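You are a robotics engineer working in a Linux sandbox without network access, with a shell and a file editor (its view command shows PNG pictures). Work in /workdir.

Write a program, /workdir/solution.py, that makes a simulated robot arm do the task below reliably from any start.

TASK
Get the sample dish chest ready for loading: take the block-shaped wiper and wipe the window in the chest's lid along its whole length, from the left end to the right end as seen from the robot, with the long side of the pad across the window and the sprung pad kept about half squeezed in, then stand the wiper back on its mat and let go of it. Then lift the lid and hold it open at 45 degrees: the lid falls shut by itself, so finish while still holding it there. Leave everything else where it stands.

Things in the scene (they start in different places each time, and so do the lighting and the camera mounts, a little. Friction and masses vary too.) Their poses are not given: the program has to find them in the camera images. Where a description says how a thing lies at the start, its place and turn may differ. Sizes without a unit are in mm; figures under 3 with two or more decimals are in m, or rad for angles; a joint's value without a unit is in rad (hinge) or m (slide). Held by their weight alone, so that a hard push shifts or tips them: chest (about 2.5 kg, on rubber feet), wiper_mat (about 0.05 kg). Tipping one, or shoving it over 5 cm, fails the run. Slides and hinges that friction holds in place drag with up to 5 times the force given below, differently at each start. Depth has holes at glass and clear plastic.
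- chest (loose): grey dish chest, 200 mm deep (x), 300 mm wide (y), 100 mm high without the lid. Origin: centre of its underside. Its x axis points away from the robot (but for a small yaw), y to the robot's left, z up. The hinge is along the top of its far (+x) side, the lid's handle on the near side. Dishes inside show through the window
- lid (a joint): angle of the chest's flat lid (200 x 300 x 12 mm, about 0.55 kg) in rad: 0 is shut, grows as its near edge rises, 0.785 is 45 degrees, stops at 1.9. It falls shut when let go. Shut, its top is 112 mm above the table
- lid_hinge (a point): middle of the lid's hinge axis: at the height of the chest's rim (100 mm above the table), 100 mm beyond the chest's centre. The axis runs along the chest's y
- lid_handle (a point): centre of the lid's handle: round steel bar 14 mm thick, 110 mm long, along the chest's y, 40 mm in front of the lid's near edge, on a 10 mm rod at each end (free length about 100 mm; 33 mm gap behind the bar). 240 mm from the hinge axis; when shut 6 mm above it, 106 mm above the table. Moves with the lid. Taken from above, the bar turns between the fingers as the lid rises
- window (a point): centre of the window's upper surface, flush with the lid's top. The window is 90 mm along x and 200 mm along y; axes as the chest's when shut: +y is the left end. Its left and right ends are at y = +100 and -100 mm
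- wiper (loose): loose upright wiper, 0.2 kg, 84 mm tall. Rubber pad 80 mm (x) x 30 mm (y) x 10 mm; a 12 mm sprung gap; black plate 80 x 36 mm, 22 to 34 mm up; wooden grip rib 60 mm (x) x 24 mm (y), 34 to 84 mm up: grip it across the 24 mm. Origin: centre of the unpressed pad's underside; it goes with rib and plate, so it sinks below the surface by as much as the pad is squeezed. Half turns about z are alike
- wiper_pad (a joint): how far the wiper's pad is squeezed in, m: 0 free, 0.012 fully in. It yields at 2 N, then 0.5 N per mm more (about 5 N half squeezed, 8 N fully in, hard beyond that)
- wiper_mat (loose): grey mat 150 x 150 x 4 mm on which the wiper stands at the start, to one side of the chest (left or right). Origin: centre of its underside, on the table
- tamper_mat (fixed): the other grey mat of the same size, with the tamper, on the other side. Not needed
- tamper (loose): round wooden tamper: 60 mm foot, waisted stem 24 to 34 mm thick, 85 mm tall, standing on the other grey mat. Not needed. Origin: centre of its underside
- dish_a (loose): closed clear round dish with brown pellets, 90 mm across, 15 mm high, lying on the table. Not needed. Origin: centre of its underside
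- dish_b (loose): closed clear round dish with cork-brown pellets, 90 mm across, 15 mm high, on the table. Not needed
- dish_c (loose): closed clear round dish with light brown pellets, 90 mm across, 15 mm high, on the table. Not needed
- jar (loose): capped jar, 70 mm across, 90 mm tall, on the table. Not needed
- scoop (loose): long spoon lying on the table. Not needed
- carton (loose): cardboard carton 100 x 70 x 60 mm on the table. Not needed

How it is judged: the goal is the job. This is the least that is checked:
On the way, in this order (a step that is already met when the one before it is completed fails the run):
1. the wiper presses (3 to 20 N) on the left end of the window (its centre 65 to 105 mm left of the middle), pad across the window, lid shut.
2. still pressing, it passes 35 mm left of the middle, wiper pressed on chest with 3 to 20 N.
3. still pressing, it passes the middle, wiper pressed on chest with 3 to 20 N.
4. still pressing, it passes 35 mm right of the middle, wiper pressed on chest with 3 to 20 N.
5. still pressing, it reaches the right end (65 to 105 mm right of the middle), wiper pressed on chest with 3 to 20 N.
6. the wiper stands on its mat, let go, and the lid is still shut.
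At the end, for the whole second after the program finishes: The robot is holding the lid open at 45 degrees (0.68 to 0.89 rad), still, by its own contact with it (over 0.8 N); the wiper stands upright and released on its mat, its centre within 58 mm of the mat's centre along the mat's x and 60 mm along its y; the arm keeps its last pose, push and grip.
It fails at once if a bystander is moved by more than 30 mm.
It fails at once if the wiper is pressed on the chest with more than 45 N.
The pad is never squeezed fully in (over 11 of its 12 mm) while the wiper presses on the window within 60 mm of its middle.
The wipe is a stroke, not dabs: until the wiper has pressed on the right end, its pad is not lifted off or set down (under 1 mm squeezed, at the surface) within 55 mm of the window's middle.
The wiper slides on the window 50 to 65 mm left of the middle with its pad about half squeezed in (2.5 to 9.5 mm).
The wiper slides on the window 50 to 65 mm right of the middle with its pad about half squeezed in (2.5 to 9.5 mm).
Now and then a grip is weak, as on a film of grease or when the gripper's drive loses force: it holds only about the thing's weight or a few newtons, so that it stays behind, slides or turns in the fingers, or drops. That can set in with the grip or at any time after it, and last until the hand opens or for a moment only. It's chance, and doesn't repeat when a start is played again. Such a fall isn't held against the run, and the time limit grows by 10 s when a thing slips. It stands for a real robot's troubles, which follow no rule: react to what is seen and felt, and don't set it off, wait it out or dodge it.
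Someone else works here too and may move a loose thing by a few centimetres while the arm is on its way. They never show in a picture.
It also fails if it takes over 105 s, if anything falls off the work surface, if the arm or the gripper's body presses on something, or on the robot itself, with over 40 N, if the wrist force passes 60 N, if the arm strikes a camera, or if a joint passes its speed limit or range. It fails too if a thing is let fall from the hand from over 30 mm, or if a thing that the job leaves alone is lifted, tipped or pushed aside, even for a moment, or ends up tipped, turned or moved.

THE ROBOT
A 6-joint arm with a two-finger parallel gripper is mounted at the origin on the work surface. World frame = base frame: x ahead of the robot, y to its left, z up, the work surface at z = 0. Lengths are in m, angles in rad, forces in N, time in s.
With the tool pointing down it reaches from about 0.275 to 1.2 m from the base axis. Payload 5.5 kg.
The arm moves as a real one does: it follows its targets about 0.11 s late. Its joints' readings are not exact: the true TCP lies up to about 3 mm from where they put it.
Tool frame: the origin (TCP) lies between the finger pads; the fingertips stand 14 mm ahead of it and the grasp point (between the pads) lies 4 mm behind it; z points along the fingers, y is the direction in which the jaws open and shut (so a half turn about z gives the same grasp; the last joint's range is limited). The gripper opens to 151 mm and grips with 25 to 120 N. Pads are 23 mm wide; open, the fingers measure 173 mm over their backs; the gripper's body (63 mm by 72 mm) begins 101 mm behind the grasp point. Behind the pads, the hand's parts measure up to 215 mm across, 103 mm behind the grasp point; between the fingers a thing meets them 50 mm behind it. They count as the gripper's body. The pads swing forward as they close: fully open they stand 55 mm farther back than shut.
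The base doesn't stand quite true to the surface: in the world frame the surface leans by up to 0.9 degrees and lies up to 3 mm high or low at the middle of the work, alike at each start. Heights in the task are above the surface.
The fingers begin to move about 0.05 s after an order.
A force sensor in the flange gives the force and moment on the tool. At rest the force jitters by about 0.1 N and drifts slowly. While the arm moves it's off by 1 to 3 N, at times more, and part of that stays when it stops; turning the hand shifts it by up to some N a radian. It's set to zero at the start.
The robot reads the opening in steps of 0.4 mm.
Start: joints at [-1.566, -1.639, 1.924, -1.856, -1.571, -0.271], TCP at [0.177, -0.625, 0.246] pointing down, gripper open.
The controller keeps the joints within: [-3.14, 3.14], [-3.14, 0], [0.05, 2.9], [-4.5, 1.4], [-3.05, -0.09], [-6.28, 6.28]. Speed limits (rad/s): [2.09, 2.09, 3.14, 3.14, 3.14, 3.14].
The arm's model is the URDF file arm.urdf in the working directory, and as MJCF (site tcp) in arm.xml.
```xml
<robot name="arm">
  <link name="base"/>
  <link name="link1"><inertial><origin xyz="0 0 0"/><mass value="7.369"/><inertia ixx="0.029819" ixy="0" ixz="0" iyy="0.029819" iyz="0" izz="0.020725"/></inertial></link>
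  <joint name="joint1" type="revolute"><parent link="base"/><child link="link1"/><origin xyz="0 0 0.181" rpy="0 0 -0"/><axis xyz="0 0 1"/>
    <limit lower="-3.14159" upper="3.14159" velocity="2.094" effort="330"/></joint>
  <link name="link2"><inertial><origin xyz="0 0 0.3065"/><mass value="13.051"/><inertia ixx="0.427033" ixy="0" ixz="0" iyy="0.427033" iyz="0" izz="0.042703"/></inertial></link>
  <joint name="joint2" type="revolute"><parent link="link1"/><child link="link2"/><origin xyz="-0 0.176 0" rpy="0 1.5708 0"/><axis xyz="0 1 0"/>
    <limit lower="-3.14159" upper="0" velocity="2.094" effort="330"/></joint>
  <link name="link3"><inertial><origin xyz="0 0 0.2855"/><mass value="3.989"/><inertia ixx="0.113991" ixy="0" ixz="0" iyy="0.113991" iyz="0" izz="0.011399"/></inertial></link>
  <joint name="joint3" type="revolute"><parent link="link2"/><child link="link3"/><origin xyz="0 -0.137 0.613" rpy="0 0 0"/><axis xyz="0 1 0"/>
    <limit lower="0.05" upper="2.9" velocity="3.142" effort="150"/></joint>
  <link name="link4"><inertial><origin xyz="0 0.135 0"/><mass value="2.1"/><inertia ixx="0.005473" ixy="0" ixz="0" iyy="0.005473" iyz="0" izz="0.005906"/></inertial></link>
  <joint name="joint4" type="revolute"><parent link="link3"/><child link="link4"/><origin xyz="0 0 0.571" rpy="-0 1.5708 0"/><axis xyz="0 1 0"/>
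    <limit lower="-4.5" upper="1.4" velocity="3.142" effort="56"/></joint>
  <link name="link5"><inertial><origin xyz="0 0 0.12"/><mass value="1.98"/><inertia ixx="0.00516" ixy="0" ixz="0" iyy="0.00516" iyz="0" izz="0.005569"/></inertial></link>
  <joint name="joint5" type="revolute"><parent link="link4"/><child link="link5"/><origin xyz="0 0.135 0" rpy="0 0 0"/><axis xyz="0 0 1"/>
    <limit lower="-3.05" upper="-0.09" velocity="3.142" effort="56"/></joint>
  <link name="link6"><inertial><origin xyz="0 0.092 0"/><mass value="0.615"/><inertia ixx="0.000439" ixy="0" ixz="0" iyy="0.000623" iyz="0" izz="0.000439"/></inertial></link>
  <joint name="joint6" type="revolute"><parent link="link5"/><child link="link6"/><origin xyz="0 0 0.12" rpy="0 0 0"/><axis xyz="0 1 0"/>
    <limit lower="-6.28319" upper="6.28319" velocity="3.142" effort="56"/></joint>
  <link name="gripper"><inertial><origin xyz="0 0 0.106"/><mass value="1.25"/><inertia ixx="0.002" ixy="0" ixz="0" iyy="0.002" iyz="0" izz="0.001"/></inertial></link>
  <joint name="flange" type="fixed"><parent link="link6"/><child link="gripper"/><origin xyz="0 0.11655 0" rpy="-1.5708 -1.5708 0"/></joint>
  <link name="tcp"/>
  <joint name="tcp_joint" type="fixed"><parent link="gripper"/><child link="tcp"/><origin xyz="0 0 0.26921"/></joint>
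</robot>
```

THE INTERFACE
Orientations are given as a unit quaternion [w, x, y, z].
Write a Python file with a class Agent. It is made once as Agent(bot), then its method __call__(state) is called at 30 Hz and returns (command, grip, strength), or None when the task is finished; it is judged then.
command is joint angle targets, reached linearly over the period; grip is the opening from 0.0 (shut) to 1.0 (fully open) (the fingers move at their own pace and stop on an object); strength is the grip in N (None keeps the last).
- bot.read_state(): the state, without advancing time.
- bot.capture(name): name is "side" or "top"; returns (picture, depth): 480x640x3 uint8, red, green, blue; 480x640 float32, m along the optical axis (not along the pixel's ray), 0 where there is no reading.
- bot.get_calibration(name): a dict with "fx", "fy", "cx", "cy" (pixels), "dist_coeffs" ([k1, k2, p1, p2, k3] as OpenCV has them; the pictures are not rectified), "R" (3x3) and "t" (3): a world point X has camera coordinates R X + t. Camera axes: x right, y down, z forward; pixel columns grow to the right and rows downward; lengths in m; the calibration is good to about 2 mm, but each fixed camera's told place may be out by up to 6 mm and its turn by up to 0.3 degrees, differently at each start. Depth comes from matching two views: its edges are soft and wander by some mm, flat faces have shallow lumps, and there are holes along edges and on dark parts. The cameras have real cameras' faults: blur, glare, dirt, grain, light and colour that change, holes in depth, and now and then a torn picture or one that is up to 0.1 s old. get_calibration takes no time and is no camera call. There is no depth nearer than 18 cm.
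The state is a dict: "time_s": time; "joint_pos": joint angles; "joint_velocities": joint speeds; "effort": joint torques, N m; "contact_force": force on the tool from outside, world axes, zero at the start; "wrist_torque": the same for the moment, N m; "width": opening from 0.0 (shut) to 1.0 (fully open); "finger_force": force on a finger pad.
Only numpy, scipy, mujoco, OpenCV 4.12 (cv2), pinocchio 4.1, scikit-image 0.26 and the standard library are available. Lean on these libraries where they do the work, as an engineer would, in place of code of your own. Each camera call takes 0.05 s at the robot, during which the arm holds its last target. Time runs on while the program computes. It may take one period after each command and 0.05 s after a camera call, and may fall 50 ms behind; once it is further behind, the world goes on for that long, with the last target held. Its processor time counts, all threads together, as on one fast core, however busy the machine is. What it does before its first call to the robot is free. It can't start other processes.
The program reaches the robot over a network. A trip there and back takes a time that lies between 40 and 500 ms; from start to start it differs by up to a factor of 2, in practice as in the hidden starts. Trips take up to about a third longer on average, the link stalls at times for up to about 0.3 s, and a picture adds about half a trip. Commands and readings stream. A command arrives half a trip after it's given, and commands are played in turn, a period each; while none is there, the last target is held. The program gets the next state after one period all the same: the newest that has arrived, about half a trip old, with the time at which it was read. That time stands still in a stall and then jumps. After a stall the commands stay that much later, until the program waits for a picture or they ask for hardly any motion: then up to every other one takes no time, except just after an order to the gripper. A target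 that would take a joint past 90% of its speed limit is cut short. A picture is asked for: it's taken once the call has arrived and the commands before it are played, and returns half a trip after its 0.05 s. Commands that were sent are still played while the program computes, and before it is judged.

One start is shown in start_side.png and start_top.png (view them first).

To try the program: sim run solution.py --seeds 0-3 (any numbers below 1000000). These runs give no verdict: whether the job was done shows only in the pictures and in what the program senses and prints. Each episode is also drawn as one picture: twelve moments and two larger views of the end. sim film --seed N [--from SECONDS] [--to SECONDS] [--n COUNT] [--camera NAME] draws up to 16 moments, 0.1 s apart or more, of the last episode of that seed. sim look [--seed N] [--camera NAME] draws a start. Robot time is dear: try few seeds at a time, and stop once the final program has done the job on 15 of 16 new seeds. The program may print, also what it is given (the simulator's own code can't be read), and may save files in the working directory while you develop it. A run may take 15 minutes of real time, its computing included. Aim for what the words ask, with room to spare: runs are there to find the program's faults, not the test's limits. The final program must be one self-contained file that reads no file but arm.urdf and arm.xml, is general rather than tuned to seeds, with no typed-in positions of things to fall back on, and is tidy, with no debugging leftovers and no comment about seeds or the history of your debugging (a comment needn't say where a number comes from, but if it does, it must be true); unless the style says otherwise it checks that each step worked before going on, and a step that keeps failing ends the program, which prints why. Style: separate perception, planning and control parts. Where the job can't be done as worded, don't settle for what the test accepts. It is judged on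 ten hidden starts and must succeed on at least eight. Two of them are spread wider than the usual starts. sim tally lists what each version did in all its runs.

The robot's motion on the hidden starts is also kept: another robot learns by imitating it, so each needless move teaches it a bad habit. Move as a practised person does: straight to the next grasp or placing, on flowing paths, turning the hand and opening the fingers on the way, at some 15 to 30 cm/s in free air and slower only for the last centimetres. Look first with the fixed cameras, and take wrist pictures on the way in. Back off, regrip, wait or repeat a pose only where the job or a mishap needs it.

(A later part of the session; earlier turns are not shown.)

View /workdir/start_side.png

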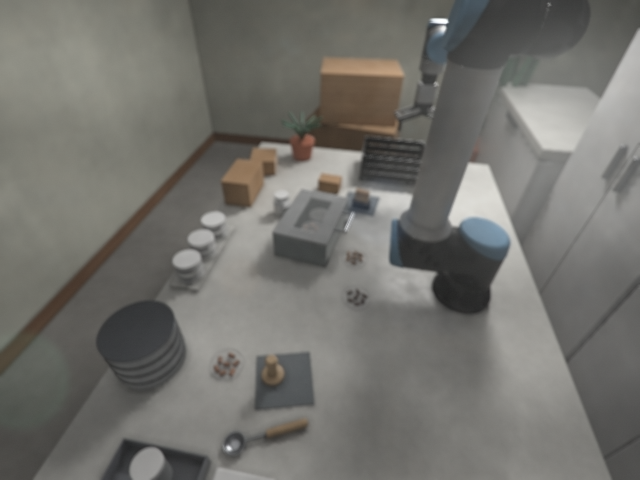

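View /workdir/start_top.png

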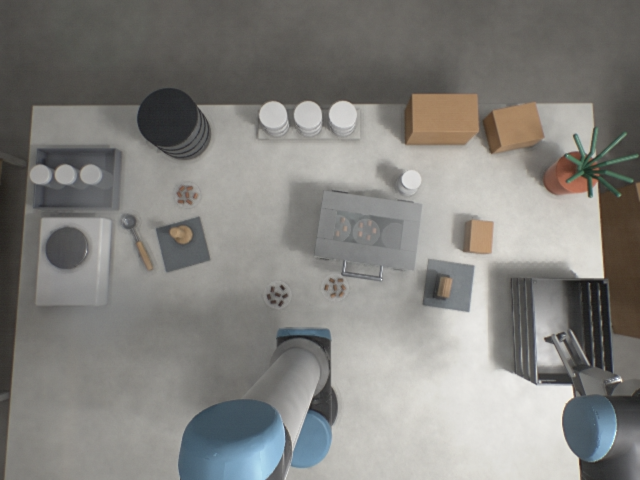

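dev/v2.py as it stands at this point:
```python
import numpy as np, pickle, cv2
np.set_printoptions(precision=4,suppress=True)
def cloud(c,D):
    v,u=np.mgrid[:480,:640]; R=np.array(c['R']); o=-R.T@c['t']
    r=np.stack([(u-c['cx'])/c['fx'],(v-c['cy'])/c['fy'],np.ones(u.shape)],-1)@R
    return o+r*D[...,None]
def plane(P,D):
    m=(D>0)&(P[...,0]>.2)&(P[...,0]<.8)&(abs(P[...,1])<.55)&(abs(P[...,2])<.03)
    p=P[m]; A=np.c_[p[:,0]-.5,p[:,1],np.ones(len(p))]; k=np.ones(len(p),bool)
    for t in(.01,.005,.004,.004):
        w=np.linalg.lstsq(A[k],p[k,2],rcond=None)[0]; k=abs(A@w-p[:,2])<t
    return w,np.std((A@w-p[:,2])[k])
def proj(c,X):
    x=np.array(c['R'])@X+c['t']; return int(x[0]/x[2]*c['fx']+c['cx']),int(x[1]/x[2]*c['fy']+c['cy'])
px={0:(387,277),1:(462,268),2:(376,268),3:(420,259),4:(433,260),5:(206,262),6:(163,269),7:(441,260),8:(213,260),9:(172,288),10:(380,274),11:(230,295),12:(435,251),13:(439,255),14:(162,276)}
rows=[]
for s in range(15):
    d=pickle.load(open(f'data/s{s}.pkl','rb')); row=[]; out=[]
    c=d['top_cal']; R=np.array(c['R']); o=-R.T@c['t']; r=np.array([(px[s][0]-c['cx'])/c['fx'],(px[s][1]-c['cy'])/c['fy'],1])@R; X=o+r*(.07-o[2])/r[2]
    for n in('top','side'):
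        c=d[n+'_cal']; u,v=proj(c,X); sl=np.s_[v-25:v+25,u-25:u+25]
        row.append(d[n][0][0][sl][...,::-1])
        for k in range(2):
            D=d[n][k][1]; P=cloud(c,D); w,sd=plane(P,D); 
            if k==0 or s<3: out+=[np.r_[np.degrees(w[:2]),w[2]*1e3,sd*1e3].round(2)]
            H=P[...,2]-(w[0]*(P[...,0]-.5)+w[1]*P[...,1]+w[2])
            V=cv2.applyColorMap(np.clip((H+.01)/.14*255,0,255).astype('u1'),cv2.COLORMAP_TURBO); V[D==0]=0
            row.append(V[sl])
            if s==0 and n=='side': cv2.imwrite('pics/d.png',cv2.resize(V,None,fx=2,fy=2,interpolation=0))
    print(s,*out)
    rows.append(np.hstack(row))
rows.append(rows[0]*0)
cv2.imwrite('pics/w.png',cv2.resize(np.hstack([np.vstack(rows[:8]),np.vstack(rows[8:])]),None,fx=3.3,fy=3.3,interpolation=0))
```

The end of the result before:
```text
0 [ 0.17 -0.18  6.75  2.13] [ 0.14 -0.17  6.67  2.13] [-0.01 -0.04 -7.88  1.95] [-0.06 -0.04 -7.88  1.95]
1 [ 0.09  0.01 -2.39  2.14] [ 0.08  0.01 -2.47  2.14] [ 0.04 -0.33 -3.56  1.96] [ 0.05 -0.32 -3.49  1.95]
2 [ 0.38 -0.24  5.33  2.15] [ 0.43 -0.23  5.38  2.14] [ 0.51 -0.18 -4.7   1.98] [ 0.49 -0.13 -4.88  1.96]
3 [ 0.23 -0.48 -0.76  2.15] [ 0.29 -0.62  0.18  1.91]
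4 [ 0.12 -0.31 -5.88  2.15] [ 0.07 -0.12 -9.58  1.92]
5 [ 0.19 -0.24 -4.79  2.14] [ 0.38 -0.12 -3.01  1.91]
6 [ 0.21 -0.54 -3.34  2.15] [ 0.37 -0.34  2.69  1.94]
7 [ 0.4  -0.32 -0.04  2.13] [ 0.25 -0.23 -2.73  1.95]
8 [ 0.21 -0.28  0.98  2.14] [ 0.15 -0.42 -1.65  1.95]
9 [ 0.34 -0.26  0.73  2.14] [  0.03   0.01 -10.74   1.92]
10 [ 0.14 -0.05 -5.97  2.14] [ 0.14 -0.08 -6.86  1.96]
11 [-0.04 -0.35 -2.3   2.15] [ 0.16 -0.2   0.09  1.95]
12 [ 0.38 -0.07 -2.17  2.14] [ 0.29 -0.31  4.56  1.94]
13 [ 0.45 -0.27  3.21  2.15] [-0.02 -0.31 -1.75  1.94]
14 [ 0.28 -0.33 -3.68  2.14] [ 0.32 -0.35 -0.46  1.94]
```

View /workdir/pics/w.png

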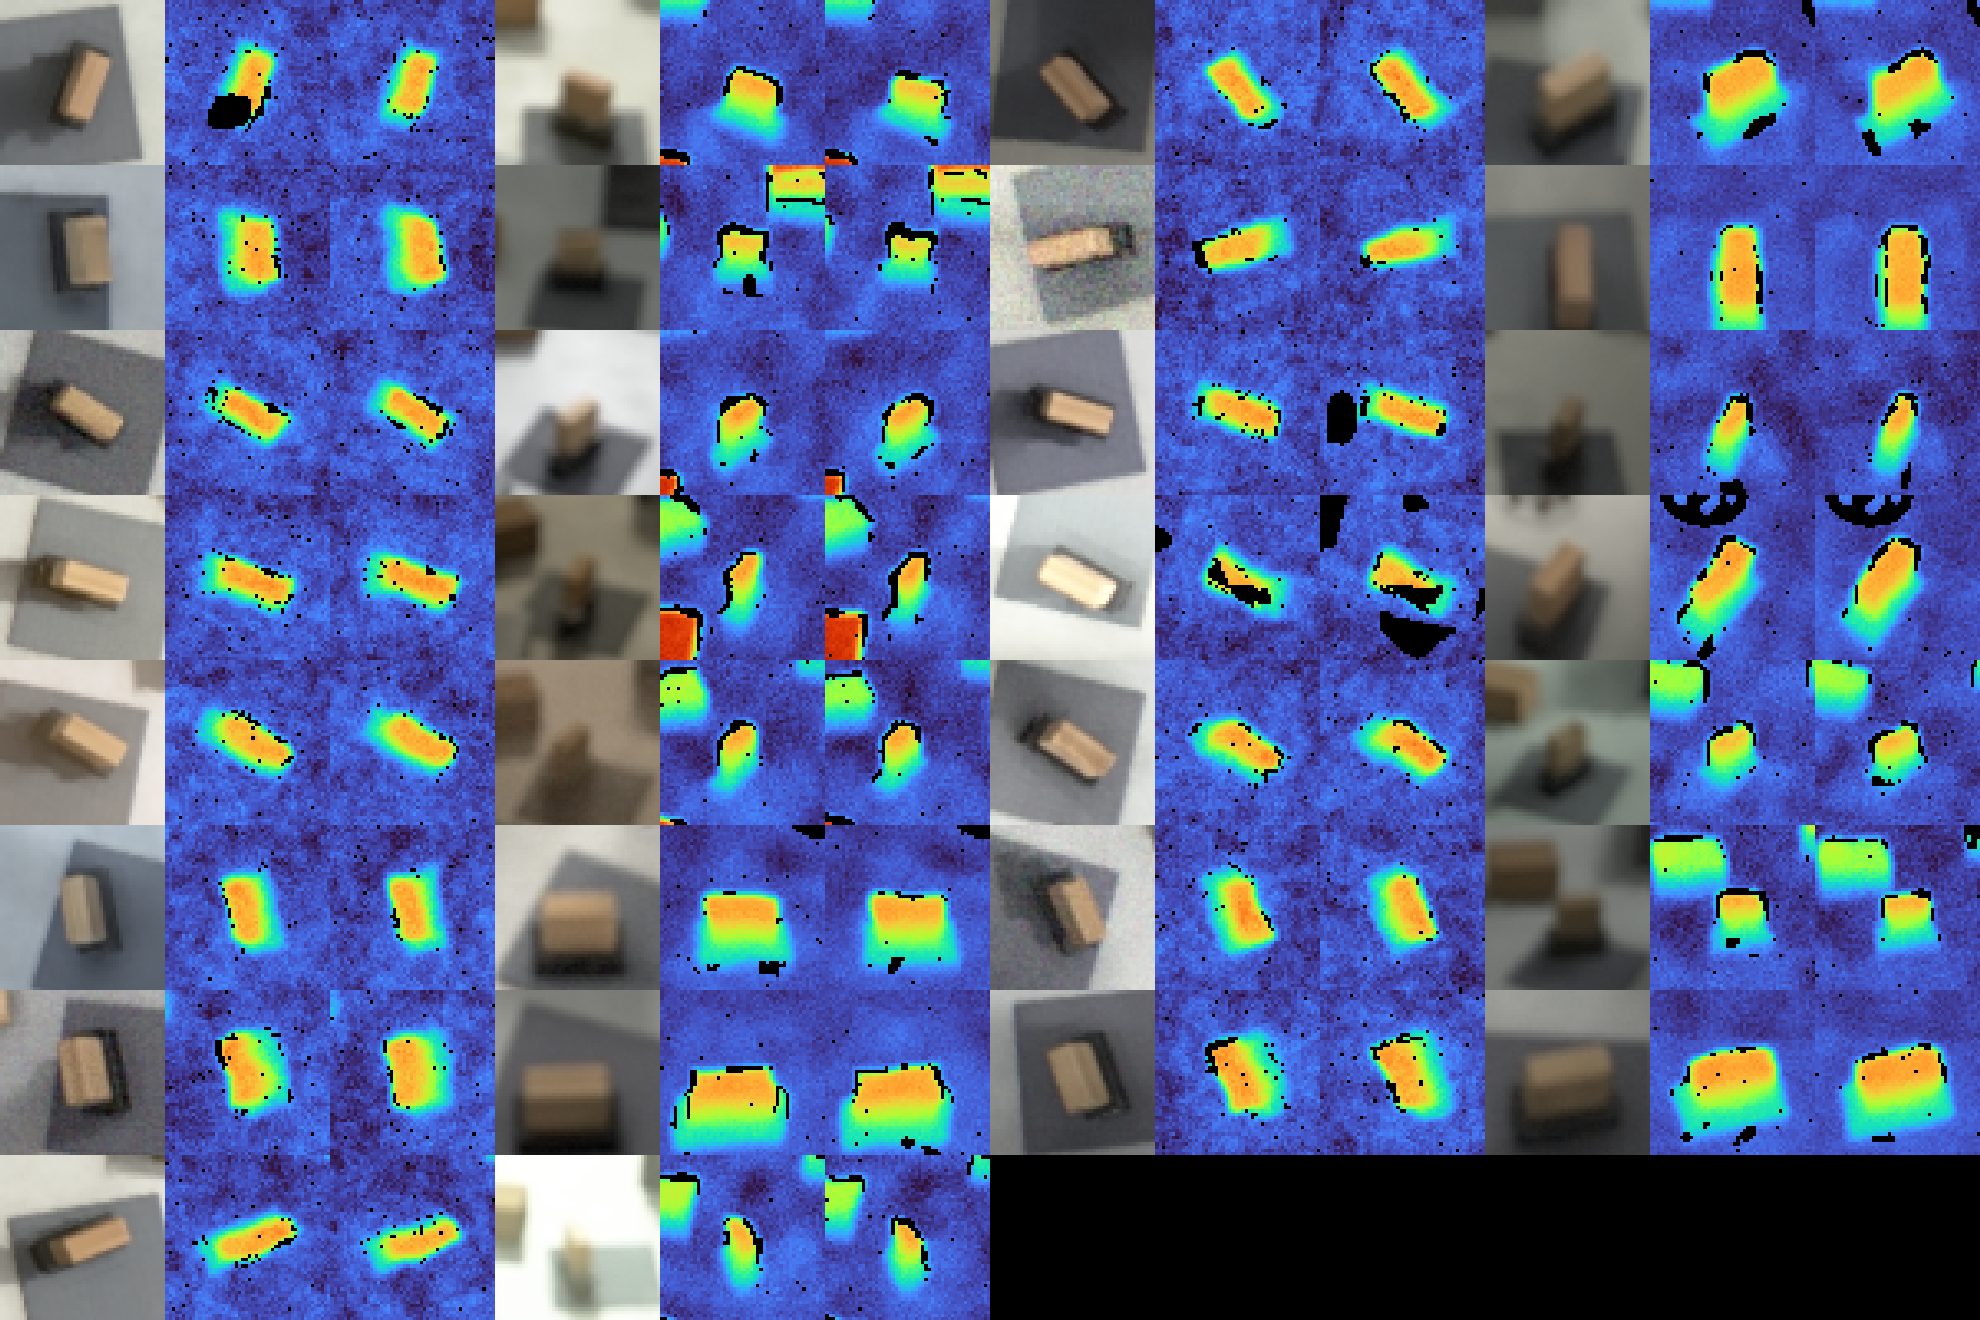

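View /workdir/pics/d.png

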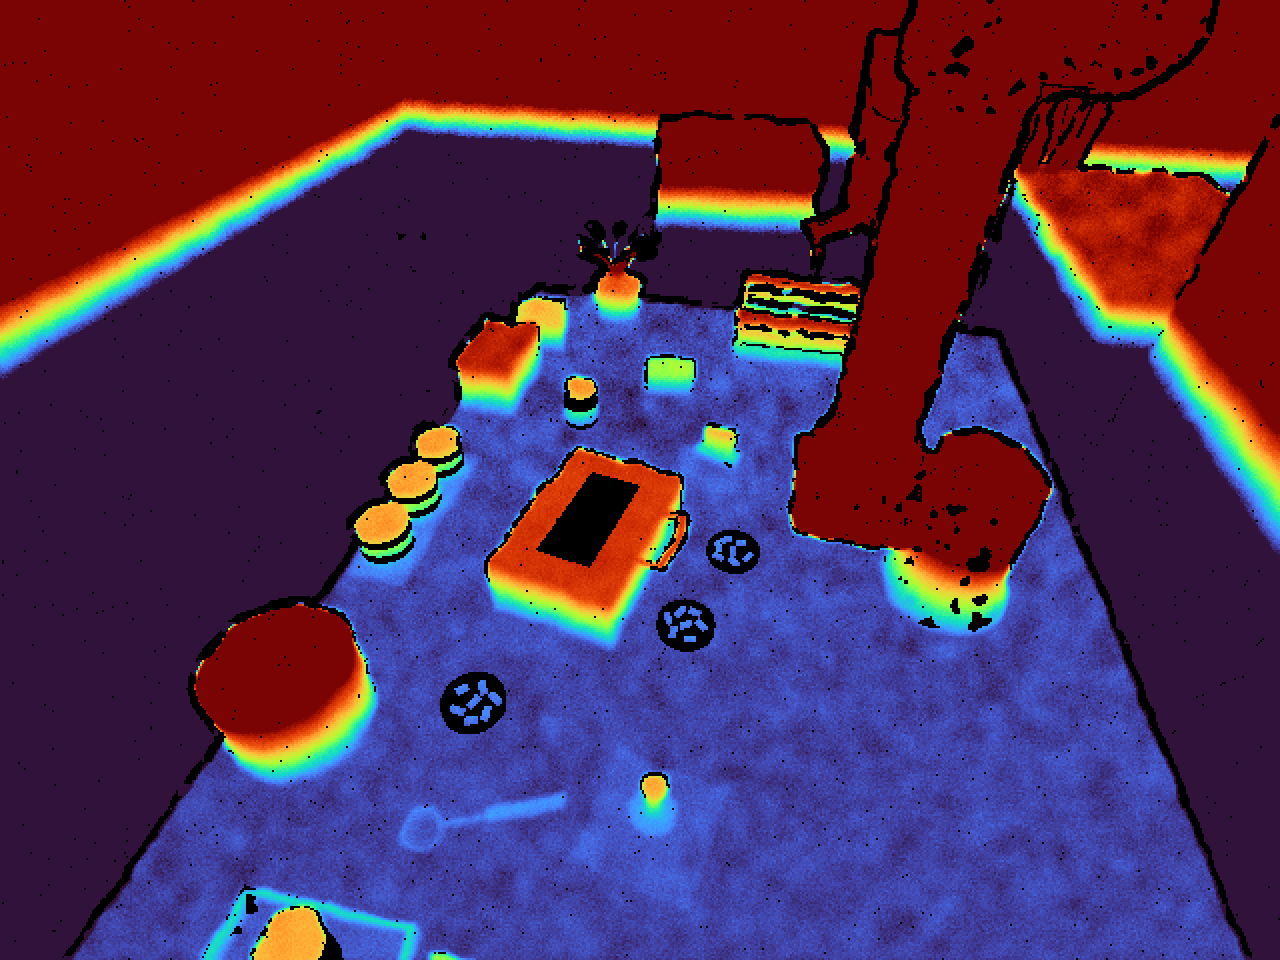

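```bash
cd /workdir; cat > dev/p0.py <<'E'
import cv2
import mujoco
import numpy as np
from scipy import ndimage
from scipy.spatial.transform import Rotation

DT = 1 / 30
X, Y, Z, ROLL, PITCH, YAW = range(6)
LID_TOP = 0.112
CHEST_BOXES = [((-0.100, -0.150, 0.0), (0.100, 0.150, LID_TOP))]
WINDOW_HALF = np.array([0.045, 0.100])
HINGE = np.array([0.100, 0.0, 0.100])
HANDLE_FROM_HINGE = np.array([-0.240, 0.0, 0.006])
WIPER_TOP = 0.084
WIPER_BOXES = [((-0.030, -0.012, 0.034), (0.030, 0.012, WIPER_TOP)),
               ((-0.040, -0.018, 0.022), (0.040, 0.018, 0.034)),
               ((-0.040, -0.015, 0.0), (0.040, 0.015, 0.010))]
MAT_SIDE, MAT_TOP = 0.150, 0.004

def make_pose(position, yaw, roll=0.0, pitch=0.0):
    return np.array([*position, roll, pitch, yaw], float)
def rotation(pose):
    return Rotation.from_euler("xyz", pose[3:]).as_matrix()
def to_world(pose, point):
    return pose[:3] + np.asarray(point) @ rotation(pose).T
def to_local(pose, point):
    return (np.asarray(point) - pose[:3]) @ rotation(pose)
def levelling(normal):
    return Rotation.align_vectors([[0, 0, 1]], [normal])[0].as_matrix()

class Camera:
    def __init__(self, cal):
        self.K = np.array([[cal["fx"], 0, cal["cx"]], [0, cal["fy"], cal["cy"]], [0, 0, 1]])
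        self.distortion = np.array(cal["dist_coeffs"], float)
        self.R = np.array(cal["R"], float)
        self.origin = -self.R.T @ np.array(cal["t"], float)
        pixels = np.mgrid[:480, :640][::-1].reshape(2, -1).T.astype(np.float32)
        flat = cv2.undistortPoints(pixels[:, None], self.K, self.distortion).reshape(480, 640, 2)
        self.rays = (np.dstack([flat, np.ones((480, 640))]) @ self.R).astype(np.float32)
    def table_plane(self, depth):
        points = (self.origin + self.rays[::4, ::4] * depth[::4, ::4, None])[depth[::4, ::4] > 0]
        points = points[(np.abs(points[:, Z]) < 0.03) & (np.hypot(points[:, X], points[:, Y]) < 0.9)]
        inliers = points
        for tolerance in (0.010, 0.005, 0.004, 0.004):
            centre = inliers.mean(0)
            normal = np.linalg.eigh(np.cov(inliers.T))[1][:, 0]
            inliers = points[np.abs((points - centre) @ normal) < tolerance]
        return centre, normal * np.sign(normal[Z])
    def level(self, centre, normal, table_from_base):
        turn = levelling(normal)
        height = (self.origin - centre) @ normal
        self.origin = np.array([*(table_from_base @ self.origin)[:2], height])
        self.R = self.R @ turn.T
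        self.rays = self.rays @ turn.T.astype(np.float32)
    def project(self, points):
        points = np.asarray(points, float)
        seen = (points.reshape(-1, 3) - self.origin) @ self.R.T
        pixels = cv2.projectPoints(seen, np.zeros(3), np.zeros(3), self.K, self.distortion)[0]
        return pixels.reshape(*points.shape[:-1], 2)

class View:
    def __init__(self, camera, picture, depth):
        self.camera, self.picture, self.depth = camera, picture, depth
        self.valid = depth > 0
        self.height = np.where(self.valid, np.float32(camera.origin[Z]) + camera.rays[..., Z] * depth, 0)
    def points(self, where):
        return self.camera.origin + self.camera.rays[where] * self.depth[where][..., None]
    def blobs(self, low, high, least):
        mask = ((self.height > low) & (self.height < high)).astype(np.uint8)
        mask = cv2.medianBlur(mask, 3) & mask
        count, labels, stats, _ = cv2.connectedComponentsWithStats(mask)
        for label in np.flatnonzero(stats[1:, cv2.CC_STAT_AREA] >= least) + 1:
            u, v, w, h = stats[label, :4]
            box = np.s_[v:v + h, u:u + w]
            yield self.points(box)[labels[box] == label]

def soften(image):
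    return cv2.GaussianBlur(image.astype(np.float32), (0, 0), 1.0)

def footprint(points):
    centre, sides, angle = cv2.minAreaRect(points[:, :2].astype(np.float32))
    return np.array(centre), max(sides), min(sides), np.radians(angle + 90 * (sides[0] < sides[1]))

class Matcher:
    boxes = ()
    def __init__(self, view, pose, floor, ceiling, margin=0.02):
        self.view, self.floor = view, floor
        low, high = np.min(self.boxes, (0, 1)) - margin, np.max(self.boxes, (0, 1)) + margin
        corners = to_world(pose, np.array(np.meshgrid(*zip(low, high))).reshape(3, -1).T)
        pixels = view.camera.project(corners)
        u0, v0 = np.clip(pixels.min(0), 0, (636, 476)).astype(int)
        u1, v1 = np.clip(pixels.max(0), (u0+4, v0+4), (640, 480)).astype(int)
        self.roi = np.s_[v0:v1, u0:u1]
        self.rays = view.camera.rays[self.roi]
        self.height = np.maximum(view.height[self.roi], floor)
        self.unhidden = ~ndimage.binary_dilation(self.height > ceiling, iterations=3)
        self.usable = self.unhidden & view.valid[self.roi]
    def cast(self, pose):
        origin = to_local(pose, self.view.camera.origin).astype(np.float32)
        rays = np.tensordot(rotation(pose).T.astype(np.float32), self.rays, (1, 2))
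        inverse = 1 / np.where(rays == 0, np.float32(1e-9), rays)
        depths = []
        for box in np.float32(self.boxes):
            a, b = (box - origin)[:, :, None, None] * inverse
            enter, leave = np.minimum(a, b).max(0), np.maximum(a, b).min(0)
            depths.append(np.where(enter < leave, enter, np.float32(10)))
        depth = np.min(depths, 0)
        return depth, origin[:, None, None] + rays * depth
    def model_height(self, depth):
        return np.maximum(self.view.camera.origin[Z] + self.rays[..., Z] * depth, self.floor)
    def residual(self, pose):
        depth, hit = self.cast(pose)
        shape = (soften(self.model_height(depth)) - self.height)[self.usable] / 0.015
        return np.concatenate([shape, self.appearance(hit)[self.unhidden]])
    def fit(self, pose, free=(X, Y, YAW), rounds=8):
        pose, free = pose.copy(), list(free)
        size = np.abs(self.boxes)[..., :2].max()
        steps = np.diag([0.002] * 3 + [0.002 / size] * 3)[free]
        for _ in range(rounds):
            residual = self.residual(pose)
            weight = 1 / np.sqrt(1 + residual ** 2/4)
            slope = np.array([self.residual(pose + s) - self.residual(pose - s) for s in steps]) * weight / 2
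            update = -np.linalg.solve(slope @ slope.T + 0.1*np.eye(len(free)), slope @ (residual * weight))
            pose += np.clip(1.5*update, -3, 3) @ steps
            if np.abs(update).max() < 0.1:
                break
        return pose
    def agreement(self, pose):
        model = self.model_height(self.cast(pose)[0])
        body = model > self.floor + 0.012
        judged = self.usable & (body | (self.height > self.floor + 0.02) & ndimage.binary_dilation(body, iterations=5))
        good = np.abs(soften(model) - self.height) < 0.012
        return good[judged].sum() / max(judged.sum(), 1), (body & self.usable).sum() / max(body.sum(), 1)

class ChestMatcher(Matcher):
    boxes = CHEST_BOXES
    def __init__(self, view, pose):
        super().__init__(view, pose, 0.03, LID_TOP + 0.015)
        self.holes = soften(~view.valid[self.roi])
        hit = self.cast(pose)[1]
        self.inner = (np.abs(hit[X]) < 0.080) & (np.abs(hit[Y]) < 0.130)
    def appearance(self, hit):
        glass = (np.abs(hit[X]) < WINDOW_HALF[X]) & (np.abs(hit[Y]) < WINDOW_HALF[Y])
        return 5 * (soften(glass) - self.holes) * self.inner

class WiperMatcher(Matcher):
    boxes = WIPER_BOXES
    gain=6
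    def __init__(self, view, pose, floor=MAT_TOP):
        super().__init__(view, pose, floor, pose[Z] + WIPER_TOP + 0.015)
        colour = view.picture[self.roi].astype(np.float32) + 1
        grey = np.median(colour[..., 0] / colour[..., 2])
        warmth = cv2.GaussianBlur(colour[..., 0] - grey * colour[..., 2],(0,0),.7)
        self.wood = warmth / max(np.percentile(warmth, 98), 25)
    def appearance(self, hit):
        rib = (np.abs(hit[X]) < 0.0301) & (np.abs(hit[Y]) < 0.0121) & (hit[Z] > 0.034)
        top = rib & (hit[Z] > WIPER_TOP - 0.0001)
        faces = np.array([soften(top), soften(rib & ~top)])
        seen = faces[:, self.unhidden]
        shades = np.linalg.solve(seen @ seen.T + 0.1 * np.eye(2), seen @ self.wood[self.unhidden])
        return self.gain * (np.tensordot(np.maximum(shades, 0), faces, 1) - self.wood)
E
cat > dev/t1.py <<'E'
import sys,pickle,time; sys.path.insert(0,'dev')
from p0 import *
np.set_printoptions(precision=1,suppress=True,linewidth=200)
f=lambda p:np.r_[p[:2]*1e3,np.degrees(p[5])]
for s in range(16):
    d=pickle.load(open(f'data/s{s}.pkl','rb'))
    t=time.process_time()
    cams={n:Camera(d[n+'_cal']) for n in('top','side')}
    pl={n:cams[n].table_plane(d[n][0][1]) for n in cams}
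    T=levelling(sum(p[1] for p in pl.values()))
    for n in cams: cams[n].level(*pl[n],T)
    V=[View(cams[n],*d[n][k]) for n in cams for k in range(2)]
    t1=time.process_time()
    for P in V[0].blobs(.1,.124,1000):
        c,l,w,a=footprint(P)
        if abs(l-.3)<.04 and .17<w<.28: 
            yaw=(a)%np.pi-np.pi/2; ch=make_pose([*P[:,:2].mean(0),0],yaw)
    cs=[]
    for v in V:
        m=ChestMatcher(v,ch); cs.append(m.fit(ch)); ag=m.agreement(cs[-1])
    t2=time.process_time()
    print(s,'chest',f(cs[0]),f(cs[1]-cs[0]),'side',f(cs[2]-cs[0]),f(cs[3]-cs[2]),'%.2f %.2f'%ag,'t %.2f %.2f'%(t1-t,(t2-t1)/4))
    res=[]
    for P in V[0].blobs(.07,.1,25):
        c,l,w,a=footprint(P)
        if l<.085 and w<.05 and np.hypot(*c)<.95:
            p=make_pose([*c,MAT_TOP],a); m=WiperMatcher(V[0],p); p=m.fit(p); res.append((m.agreement(p)[0],p))
    res.sort(key=lambda r:-r[0]); p=res[0][1]; t3=time.process_time()
    ws=[WiperMatcher(v,p).fit(p) for v in V]
    print('    wiper',f(ws[0]),f(ws[1]-ws[0]),'side',f(ws[2]-ws[0]),f(ws[3]-ws[2]),['%.2f'%r[0] for r in res[:4]],len(res),'t %.2f'%(t3-t2))
E
OMP_NUM_THREADS=1 OPENBLAS_NUM_THREADS=1 python dev/t1.py
```

```text
0 chest [571.8  59.5 -11.6] [0.1 0.1 0. ] side [-1.6 -1.3  0.4] [-0.2 -0.  -0.1] 0.98 0.76 t 0.07 0.01
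    wiper [ 396.6 -250.3  158.8] [ 0.1  0.2 -0. ] side [-1.7 -2.  -7. ] [-0.9  2.3 -3. ] ['0.93', '0.70', '0.21', '0.21'] 5 t 0.06
1 chest [569.6 -28.2  10.1] [0.  0.4 0.4] side [ 4.7 -2.9  0.1] [-0.1 -0.1 -0. ] 0.95 0.74 t 0.07 0.01
    wiper [ 413.  -480.2  181.7] [ 0.2 -0.4  3.4] side [ 4.9 -2.6  2.5] [-0.4  0.1 -1.4] ['0.91', '0.78', '0.32', '0.26'] 5 t 0.06
2 chest [607.3  68.8  -9.5] [ 0.   0.1 -0. ] side [1.  4.2 0.5] [ 0.  -0.6  0. ] 0.97 0.76 t 0.06 0.01
    wiper [ 434.3 -224.9   59.8] [ 0.3  0.3 -1.2] side [2.8 4.8 5.1] [-0.2 -1.5 -0.3] ['0.81', '0.76', '0.53', '0.20'] 5 t 0.06
3 chest [576.3 -46.9   1.9] [-0.1  0.8 -0.2] side [-1.9  5.2  0.1] [-0.   0.3 -0.4] 0.95 0.72 t 0.06 0.01
    wiper [ 442.8 -341.7   73.6] [0.6 0.6 0.8] side [-1.3  3.1  7.4] [-0.2 -2.1 -0.3] ['0.92', '0.47', '0.31', '0.28'] 4 t 0.05
4 chest [617.3 -33.4 -10.2] [-0.3 -0.6  0.2] side [ 5.8 -4.3  0.5] [0.1 0.1 0.3] 0.97 0.75 t 0.06 0.01
    wiper [ 458.8 -383.7   60.1] [ 0.1 -0.   1.3] side [ 8.8  2.  12.2] [ 1.3 -0.9 -3.6] ['0.92', '0.28'] 2 t 0.02
5 chest [638.7 -15.5  -4.8] [ 0.  -0.4  0. ] side [-0.1 -1.6  0.1] [ 0.4  0.1 -0.1] 0.96 0.76 t 0.06 0.01
    wiper [441.1 305.8  12. ] [ 0.2  0.2 -1. ] side [-0.7 -0.4 -3.1] [-0.8 -1.7  0.3] ['0.89', '0.68', '0.46', '0.42'] 5 t 0.05
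6 chest [565.2  44.5  -2.9] [-0.2 -0.6 -0. ] side [-2.3  4.1  0.2] [ 0.3 -0.1  0.1] 0.97 0.75 t 0.06 0.01
    wiper [427.  435.1  14.1] [-0.8  0.  -3.5] side [0.9 3.7 0.5] [-0.1 -0.   0. ] ['0.85', '0.57', '0.21'] 3 t 0.03
7 chest [586.8 -29.   -6. ] [ 0.3 -0.1 -0.2] side [7.1 2.2 0. ] [ 0.4 -0.  -0.1] 0.97 0.75 t 0.06 0.01
    wiper [ 457.8 -400.1  111.7] [-0.5  0.5 -1.2] side [7.8 4.8 1.9] [ 1.3 -1.6 -4.2] ['0.87', '0.31', '0.26', '0.17'] 4 t 0.04
8 chest [602.1  10.1   6.8] [ 0.1 -0.4 -0.1] side [-1.  -2.5  0.2] [ 0.4  0.2 -0.1] 0.98 0.74 t 0.06 0.01
    wiper [ 222.8 -882.7  175.7] [-13.8  -0.    5.5] side [-29.1   1.6  15.9] [25.2 -3.  -4.6] ['0.75', '0.65', '0.37', '0.21'] 5 t 0.05
9 chest [584.3  29.5   6.1] [ 0.1 -0.8  0.1] side [-0.2 -1.   0.4] [ 0.4 -0.5 -0.1] 0.98 0.74 t 0.06 0.01
    wiper [384.7 422.8 103.3] [-0.1  0.6 -2.5] side [-3.2  0.6 -2.1] [0.1 0.2 0. ] ['0.85', '0.48', '0.45', '0.44'] 9 t 0.11
10 chest [597.7  47.   -8.7] [-0.4  0.1  0.3] side [0.  4.8 0.7] [ 0.  -0.5 -0.2] 0.96 0.74 t 0.06 0.01
    wiper [ 388.8 -246.7   74.2] [-0.4 -0.3  0.1] side [1.3 8.2 4. ] [-0.3 -2.3  1.2] ['0.86', '0.31', '0.19'] 3 t 0.03
11 chest [554.2 -98.2 -10.5] [-0.1  0.3 -0.1] side [10.  -1.9  0.3] [ 0.3 -0.2 -0.1] 0.96 0.75 t 0.05 0.01
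    wiper [338.7 251.7  62.1] [ 0.1 -0.1 -0.3] side [11.4 -3.1  1.6] [ 0.5 -0.3 -0.1] ['0.74', '0.54', '0.53', '0.51'] 6 t 0.06
12 chest [618.4 -17.9  -7.3] [-0.2 -0.4 -0.3] side [ 3.8 11.1  0.4] [-0.4  0.  -0.4] 0.96 0.77 t 0.06 0.01
    wiper [ 477.5 -410.1   55.9] [ 0.2 -0.1  0.6] side [ 7.6 18.1  3. ] [-0.7  2.   4.9] ['0.79', '0.36', '0.24', '0.17'] 5 t 0.07
13 chest [614.9  -3.5  -5.4] [ 0.4 -0.3 -0. ] side [ 1.4 -2.2  0.1] [ 0.2 -0.1 -0.1] 0.97 0.72 t 0.06 0.01
    wiper [ 452.3 -408.9   20.2] [ 1.5  0.7 -0.6] side [ 6.2 -4.6 -9.2] [-1.6  6.8  0.2] ['0.93', '0.28', '0.24', '0.15'] 4 t 0.05
14 chest [557.9  81.2   8.4] [ 0.1 -0.5  0.1] side [ 3.5 -4.5 -0.3] [-0.1  0.1  0.1] 0.98 0.73 t 0.06 0.01
    wiper [366.  435.6  23.3] [ 0.4 -0.2 -0.1] side [ 5.3 -4.9 -1.8] [-0.7  0.1  1.9] ['0.89', '0.29', '0.21', '0.18'] 4 t 0.05
15 chest [597.8 131.2 -10.5] [ 0.2 -0.1 -0.1] side [-3.3  1.1  0.2] [ 0.1  0.  -0.1] 0.97 0.74 t 0.06 0.01
    wiper [406.5 421.8  36.6] [ 0.8 -0.7 -0.1] side [-1.9  3.   0.8] [ 0.4  0.  -0.2] ['0.85', '0.73', '0.27'] 3 t 0.04
```

```bash
cd /workdir; cat > dev/t2.py <<'E'
import sys,pickle,time; sys.path.insert(0,'dev')
from p0 import *
np.set_printoptions(precision=2,suppress=True,linewidth=200)
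f=lambda p:np.r_[p[:2]*1e3,np.degrees(p[5])].round(0)
def sc(m,pose):
    depth,hit=m.cast(pose); model=soften(m.model_height(depth))-m.floor; seen=m.height-m.floor
    near=ndimage.binary_dilation(model>.005,iterations=5)
    u=near&m.usable
    a=np.minimum(model,seen)[u].sum()/np.maximum(model,seen)[u].sum()
    e=1-((model-seen)[u]**2).sum()/(model[u]**2).sum()
    r=m.appearance(hit)/m.gain; u=near&m.unhidden
    return np.array([a,e,1-(r[u]**2).sum()/(m.wood[u]**2).sum(), m.unhidden[model>.005].mean()])
rows=[]
for s in range(16):
    d=pickle.load(open(f'data/s{s}.pkl','rb'))
    cams={n:Camera(d[n+'_cal']) for n in('top','side')}
    pl={n:cams[n].table_plane(d[n][0][1]) for n in cams}
    T=levelling(sum(p[1] for p in pl.values()))
    for n in cams: cams[n].level(*pl[n],T)
    V=[View(cams[n],*d[n][k]) for n in cams for k in range(2)]
    res=[]
    for P in V[0].blobs(.07,.1,25):
        c,l,w,a=footprint(P)
        if l<.085 and w<.05 and np.hypot(*c)<.95:
            p=make_pose([*c,MAT_TOP],a); m=WiperMatcher(V[0],p); p=m.fit(p); m=WiperMatcher(V[0],p); m2=WiperMatcher(V[2],p); p2=m2.fit(p); res.append((sc(m,p),p,m,sc(m2,p2),m2,p2))
    res.sort(key=lambda r:-r[0][1]-r[0][2])
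    print(s,*[(f(r[1]),r[0],r[3]) for r in res[:3]],sep='\n   ')
    row=[]
    for m,p in((res[0][2],res[0][1]),(res[0][4],res[0][5])):
        dp,hit=m.cast(p); r=(soften(m.model_height(dp))-m.height)*m.usable
        for a in (r/.03,m.appearance(hit)/m.gain): row.append(cv2.resize(cv2.applyColorMap(np.clip(128+128*a,0,255).astype('u1'),cv2.COLORMAP_TURBO),(120,120),interpolation=0))
    rows.append(np.hstack(row))
cv2.imwrite('pics/w.png',np.hstack([np.vstack(rows[:8]),np.vstack(rows[8:])]))
E
OMP_NUM_THREADS=1 OPENBLAS_NUM_THREADS=1 python dev/t2.py | sed 's/array//g'
```

View /workdir/pics/w.png

```text
0
   (([ 397., -250.,  158.]), ([0.87, 0.98, 0.99, 1.  ]), ([0.89, 0.99, 0.92, 1.  ]))
   (([400., 436.,  89.]), ([0.45, 0.65, 0.7 , 1.  ]), ([0.46, 0.63, 0.51, 1.  ]))
   (([466., 140.,  -4.]), ([0.36, 0.53, 0.  , 0.49]), ([ 0.48,  0.23, -0.  ,  0.48]))
1
   (([ 413., -480.,  181.]), ([0.88, 0.98, 0.96, 1.  ]), ([0.86, 0.98, 0.95, 1.  ]))
   (([450., 349.,  49.]), ([0.51, 0.72, 0.66, 1.  ]), ([0.44, 0.63, 0.67, 1.  ]))
   (([452.,   4., 196.]), ([0.44, 0.57, 0.01, 0.43]), ([   0.01, -924.03,    0.  ,    0.01]))
2
   (([ 434., -225.,   60.]), ([0.83, 0.97, 0.99, 1.  ]), ([0.86, 0.98, 0.94, 1.  ]))
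   (([447., 452., 175.]), ([0.45, 0.64, 0.61, 1.  ]), ([0.4 , 0.54, 0.58, 1.  ]))
   (([ 216., -874.,  176.]), ([0.59, 0.43, 0.  , 0.64]), ([ 0.42, -0.18,  0.04,  0.66]))
3
   (([ 443., -342.,   73.]), ([0.86, 0.98, 0.91, 1.  ]), ([0.89, 0.99, 0.92, 1.  ]))
   (([483., 290.,  96.]), ([0.46, 0.66, 0.67, 1.  ]), ([0.51, 0.69, 0.55, 1.  ]))
   (([  96., -766.,   84.]), ([0.58, 0.77, 0.04, 0.4 ]), ([nan, nan, nan,  0.]))
4
   (([ 459., -384.,   60.]), ([0.86, 0.98, 0.87, 1.  ]), ([0.78, 0.95, 0.7 , 1.  ]))
   (([463., 323.,  51.]), ([0.48, 0.68, 0.67, 1.  ]), ([0.5 , 0.71, 0.74, 1.  ]))
5
   (([441., 306.,  12.]), ([0.86, 0.98, 0.95, 1.  ]), ([0.9 , 0.99, 0.96, 1.  ]))
   (([ 529., -405.,   98.]), ([0.49, 0.7 , 0.62, 1.  ]), ([0.52, 0.76, 0.39, 1.  ]))
   (([ 342., -876.,   11.]), ([0.6 , 0.45, 0.  , 0.68]), ([0.53, 0.23, 0.38, 0.56]))
6
   (([427., 435.,  15.]), ([0.86, 0.98, 0.97, 1.  ]), ([0.88, 0.98, 0.98, 1.  ]))
   (([ 319., -293.,  128.]), ([0.44, 0.61, 0.62, 1.  ]), ([0.61, 0.86, 0.63, 1.  ]))
   (([ 312., -887.,  171.]), ([0.55, 0.15, 0.03, 0.62]), ([0.42, 0.03, 0.33, 0.64]))
7
   (([ 458., -400.,  111.]), ([0.87, 0.98, 0.94, 1.  ]), ([0.85, 0.98, 0.87, 1.  ]))
   (([416., 463.,  67.]), ([0.51, 0.7 , 0.72, 1.  ]), ([0.46, 0.62, 0.57, 1.  ]))
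   (([496., -79.,  -9.]), ([0.44, 0.47, 0.09, 0.28]), ([0.47, 0.32, 0.39, 0.44]))
8
   (([438., 264.,  43.]), ([0.8 , 0.96, 0.99, 1.  ]), ([0.88, 0.97, 0.94, 1.  ]))
   (([ 434., -317.,   87.]), ([0.53, 0.73, 0.55, 1.  ]), ([0.55, 0.82, 0.6 , 1.  ]))
   (([473., -35., 102.]), ([ 0.41,  0.56, -0.  ,  0.71]), ([ 0.16,  0.01, -0.  ,  0.48]))
9
   (([385., 422., 103.]), ([0.82, 0.97, 0.95, 1.  ]), ([0.88, 0.98, 0.97, 1.  ]))
   (([ 446., -319.,   33.]), ([0.37, 0.54, 0.63, 1.  ]), ([0.59, 0.85, 0.53, 1.  ]))
   (([ 691., -347.,   75.]), ([0.64, 0.8 , 0.  , 1.  ]), ([ 0.71,  0.84, -0.  ,  1.  ]))
10
   (([ 389., -247.,   74.]), ([0.86, 0.98, 0.99, 1.  ]), ([0.86, 0.98, 0.91, 1.  ]))
   (([540., 387.,  87.]), ([0.5, 0.7, 0.7, 1. ]), ([0.53, 0.69, 0.41, 1.  ]))
   (([514., 117., 175.]), ([0.45, 0.63, 0.12, 0.34]), ([ 0.36, -0.31,  0.07,  0.53]))
11
   (([339., 252.,  62.]), ([0.77, 0.95, 0.95, 1.  ]), ([0.87, 0.98, 0.96, 1.  ]))
   (([ 383., -442.,   92.]), ([0.64, 0.86, 0.44, 1.  ]), ([0.57, 0.84, 0.65, 1.  ]))
   (([ 649., -359.,   79.]), ([0.74, 0.83, 0.02, 1.  ]), ([0.81, 0.95, 0.23, 0.65]))
12
   (([ 478., -410.,   56.]), ([0.83, 0.97, 0.98, 1.  ]), ([0.84, 0.97, 0.93, 1.  ]))
   (([493., 367.,  41.]), ([0.47, 0.67, 0.67, 1.  ]), ([0.46, 0.65, 0.66, 1.  ]))
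   (([  92., -747.,   86.]), ([0.56, 0.76, 0.35, 0.38]), ([nan, nan, nan,  0.]))
13
   (([ 452., -409.,   20.]), ([0.87, 0.98, 0.95, 1.  ]), ([0.82, 0.95, 0.74, 1.  ]))
   (([432., 289.,  53.]), ([0.48, 0.66, 0.63, 1.  ]), ([0.5 , 0.72, 0.71, 1.  ]))
   (([528., -45.,   5.]), ([0.42, 0.5 , 0.1 , 0.26]), ([0.48, 0.33, 0.07, 0.3 ]))
14
   (([366., 436.,  23.]), ([0.85, 0.98, 0.99, 1.  ]), ([0.91, 0.99, 0.98, 1.  ]))
   (([ 532., -264.,  107.]), ([0.46, 0.63, 0.61, 1.  ]), ([0.57, 0.83, 0.65, 1.  ]))
   (([436., 117.,  13.]), ([ 0.31,  0.43, -0.  ,  0.43]), ([ 0.13, -0.42, -0.  ,  0.21]))
15
   (([407., 422.,  36.]), ([0.84, 0.97, 0.99, 1.  ]), ([0.91, 0.99, 0.98, 1.  ]))
   (([ 516., -228.,  170.]), ([0.43, 0.6 , 0.68, 1.  ]), ([0.52, 0.77, 0.54, 1.  ]))
   (([857., 354., 172.]), ([ 0.72,  0.81, -0.  ,  0.54]), ([0.58, 0.57, 0.02, 0.4 ]))
/workdir/dev/t2.py:9: RuntimeWarning: invalid value encountered in scalar divide
  a=np.minimum(model,seen)[u].sum()/np.maximum(model,seen)[u].sum()
/workdir/dev/t2.py:10: RuntimeWarning: invalid value encountered in scalar divide
  e=1-((model-seen)[u]**2).sum()/(model[u]**2).sum()
/workdir/dev/t2.py:12: RuntimeWarning: invalid value encountered in scalar divide
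  return np.array([a,e,1-(r[u]**2).sum()/(m.wood[u]**2).sum(), m.unhidden[model>.005].mean()])
/workdir/dev/t2.py:12: RuntimeWarning: Mean of empty slice.
  return np.array([a,e,1-(r[u]**2).sum()/(m.wood[u]**2).sum(), m.unhidden[model>.005].mean()])
numpy/_core/_methods.py:144: RuntimeWarning: invalid value encountered in scalar divide
  ret = ret.dtype.type(ret / rcount)
```

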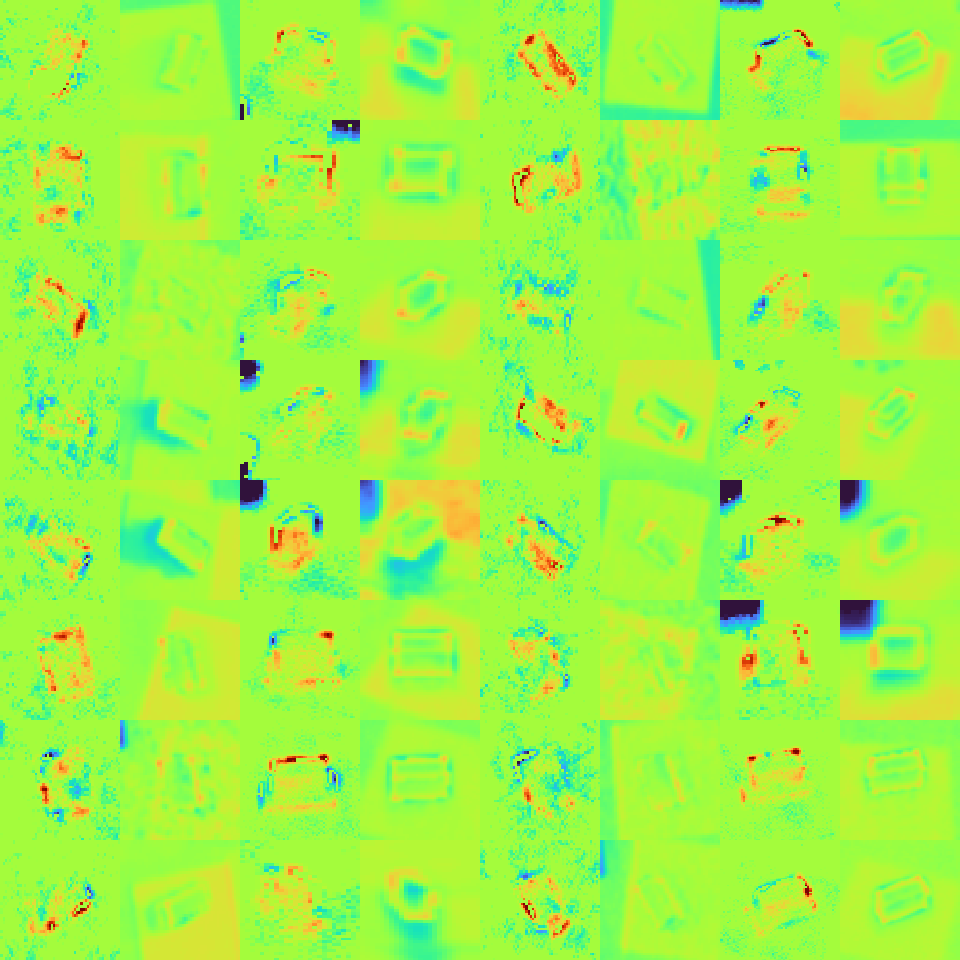

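```bash
cd /workdir; cat > dev/m0.py <<'E'

import pickle
class Arm:
    def __init__(self, T):
        self.model = mujoco.MjModel.from_xml_path("arm.xml"); self.data = mujoco.MjData(self.model); self.T=T
    def fk(self,q):
        self.data.qpos[:]=q; mujoco.mj_kinematics(self.model,self.data)
        return self.data.site_xpos[0].copy(), self.data.site_xmat[0].reshape(3,3).copy()
    def pose(self,q):
        p,R=self.fk(q); return np.r_[self.T@p, Rotation.from_matrix(self.T@R@np.diag([1,-1,-1])).as_euler('xyz')]
    def ik(self,pose,q):
        p=self.T.T@pose[:3]; R=self.T.T@rotation(pose)@np.diag([1,-1,-1]); J=np.zeros((6,6)); q=q.copy()
        for _ in range(20):
            a,b=self.fk(q); e=np.r_[p-a,Rotation.from_matrix(R@b.T).as_rotvec()]
            if abs(e).max()<1e-6: break
            mujoco.mj_comPos(self.model,self.data); mujoco.mj_jacSite(self.model,self.data,J[:3],J[3:],0)
            q+=np.linalg.solve(J,e)
        return q
def path(start,legs,blend=.5):
    P=[start];T=[0]
    for p,v in legs:
        T.append(T[-1]+max(np.linalg.norm(p[:3]-P[-1][:3])/v,abs(p[3:]-P[-1][3:]).max()/1.2,1e-3));P.append(p)
    w=np.hanning(int(blend/DT)+2)[1:-1];w/=w.sum();n=len(w)
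    t=np.arange(-n+2,T[-1]/DT+n)*DT
    return np.array([np.convolve(np.interp(t,T,c),w,'valid') for c in np.array(P).T]).T
def near(yaw,ref): return ref+(yaw-ref+np.pi/2)%np.pi-np.pi/2
def up(p,d): return p+[0,0,d,0,0,0]
class Agent:
    def __init__(s,bot): s.bot=bot; s.g=s.run(); s.log=[]; s.pics=[]; s.grip=1.; s.F=40; s.tag=''
    def __call__(s,st):
        s.st=st
        try: next(s.g)
        except StopIteration:
            pickle.dump(dict(log=s.log,pics=s.pics,cal={n:s.bot.get_calibration(n) for n in('top','side')}),open('/workdir/data/run.pkl','wb')); return None
        s.log.append((s.tag,st,s.arm.pose(st['joint_pos']),s.p.copy(),s.grip))
        return s.q,s.grip,s.F
    def cap(s,n):
        r=s.bot.capture(n); s.pics.append((s.tag,n,r,s.bot.read_state())); return r
    def both(s): s.cap('top'); s.cap('side')
    def go(s,legs,blend=.5):
        for p in path(s.p,legs,blend):
            s.p=p; s.q=s.arm.ik(p,s.q); yield
    def wait(s,t):
        for _ in range(int(t/DT)): yield
    def run(s):
        cams={n:Camera(s.bot.get_calibration(n)) for n in('top','side')}; d={n:s.cap(n) for n in cams}
        pl={n:cams[n].table_plane(d[n][1]) for n in cams}
        T=levelling(sum(p[1] for p in pl.values()))
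        for n in cams: cams[n].level(*pl[n],T)
        V=[View(cams[n],*d[n]) for n in cams]
        for P in V[0].blobs(.1,.124,1000):
            c,l,w,a=footprint(P)
            if abs(l-.3)<.04 and .17<w<.28: ch=make_pose([*P[:,:2].mean(0),0],a%np.pi-np.pi/2)
        cs=[ChestMatcher(v,ch).fit(ch) for v in V]; ch=np.mean(cs,0)
        for v,c in zip(V,cs): v.camera.origin[:2]+=(ch-c)[:2]
        res=[]
        for P in V[0].blobs(.07,.1,25):
            c,l,w,a=footprint(P)
            if l<.085 and w<.05 and np.hypot(*c)<.8:
                p=make_pose([*c,MAT_TOP],a); m=WiperMatcher(V[0],p); p=m.fit(p); res.append((m.agreement(p)[0],p))
        w=max(res,key=lambda r:r[0])[1]; print(ch,w)
        s.arm=Arm(T); s.q=s.st['joint_pos'].copy(); s.p=s.arm.pose(s.q); print(s.p)
        g=up(w,.058); g[5]=near(w[5],s.p[5]); s.grip=.5
        s.tag='reach'
        mid=(s.p+up(g,.14))/2; mid[:2]*=max(1,.42/np.hypot(*mid[:2]))
        yield from s.go([(mid,.28),(up(g,.14),.28),(up(g,.06),.15)]); s.both()
        s.tag='down'; yield from s.go([(g,.1)],.4)
        s.tag='close'; s.grip=0; yield from s.wait(1.3)
        s.tag='carry'; a=make_pose(to_world(ch,[0,.085,LID_TOP+.058]),near(ch[5],g[5])); b=make_pose(to_world(ch,[0,-.085,LID_TOP+.058]),a[5])
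        yield from s.go([(up(g,.15),.2),(up(a,.04),.25)]); s.both()
        s.tag='press'; yield from s.go([(up(a,.008),.08),(up(a,-.005),.015)],.3); yield from s.wait(.6)
        s.tag='wipe'; yield from s.go([(up(b,-.005),.08)]); yield from s.wait(.6)
        s.tag='back'; g2=g.copy(); g2[5]=near(ch[5]+np.pi/2,a[5]-.1)
        yield from s.go([(up(b,.035),.1),(up(g2,.14),.25),(up(g2,.015),.2),(up(g2,-.002),.03)]);  yield from s.wait(.4)
        s.tag='open'; s.grip=.35; yield from s.wait(.6)
        h=make_pose(to_world(ch,HINGE+HANDLE_FROM_HINGE),g2[5])
        s.tag='tohandle'; yield from s.go([(up(g2,.11),.2)]); s.grip=.036/.151; yield from s.go([(up(h,.06),.25),(up(h,.035),.1)]); s.both()
        s.tag='hdown'; yield from s.go([(up(h,-.002),.04)],.3)
        s.tag='hclose'; s.grip=0; s.F=25; yield from s.wait(1)
        s.tag='lift'
        yield from s.go([(make_pose(to_world(ch,HINGE+Rotation.from_euler('y',t).apply(HANDLE_FROM_HINGE)+[0,0,-.002]),h[5]),.1) for t in np.linspace(0,.785,20)[1:]])
        yield from s.wait(.5); s.both()
E
cat dev/p0.py dev/m0.py > dev/x0.py; sim run dev/x0.py --seeds 0; mv data/run.pkl data/r0.pkl; ls pics
```

```text
seed 0: ran (30.99 s, 0.14 s of it while the program computed)
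  peaks (forces smoothed over 0.04 s; joint_speed as a share of its limit): {'wrist_N': 21.63, 'joint_speed': 0.29}
  printed:
    [ 0.57104108  0.05911327  0.          0.          0.         -0.19769064] [ 0.39551075 -0.25196647  0.004       0.          0.          2.79651327]
    [ 1.77411450e-01 -6.26088586e-01  2.44082904e-01 -9.16417691e-04
      2.96783890e-03 -1.29499578e+00]
seed 0 drawn, picture: /workdir/pics/film_17_0.png
1 run
d.png
film_17_0.png
look_1.png
look_2.png
look_3.png
tops.png
w.png
```

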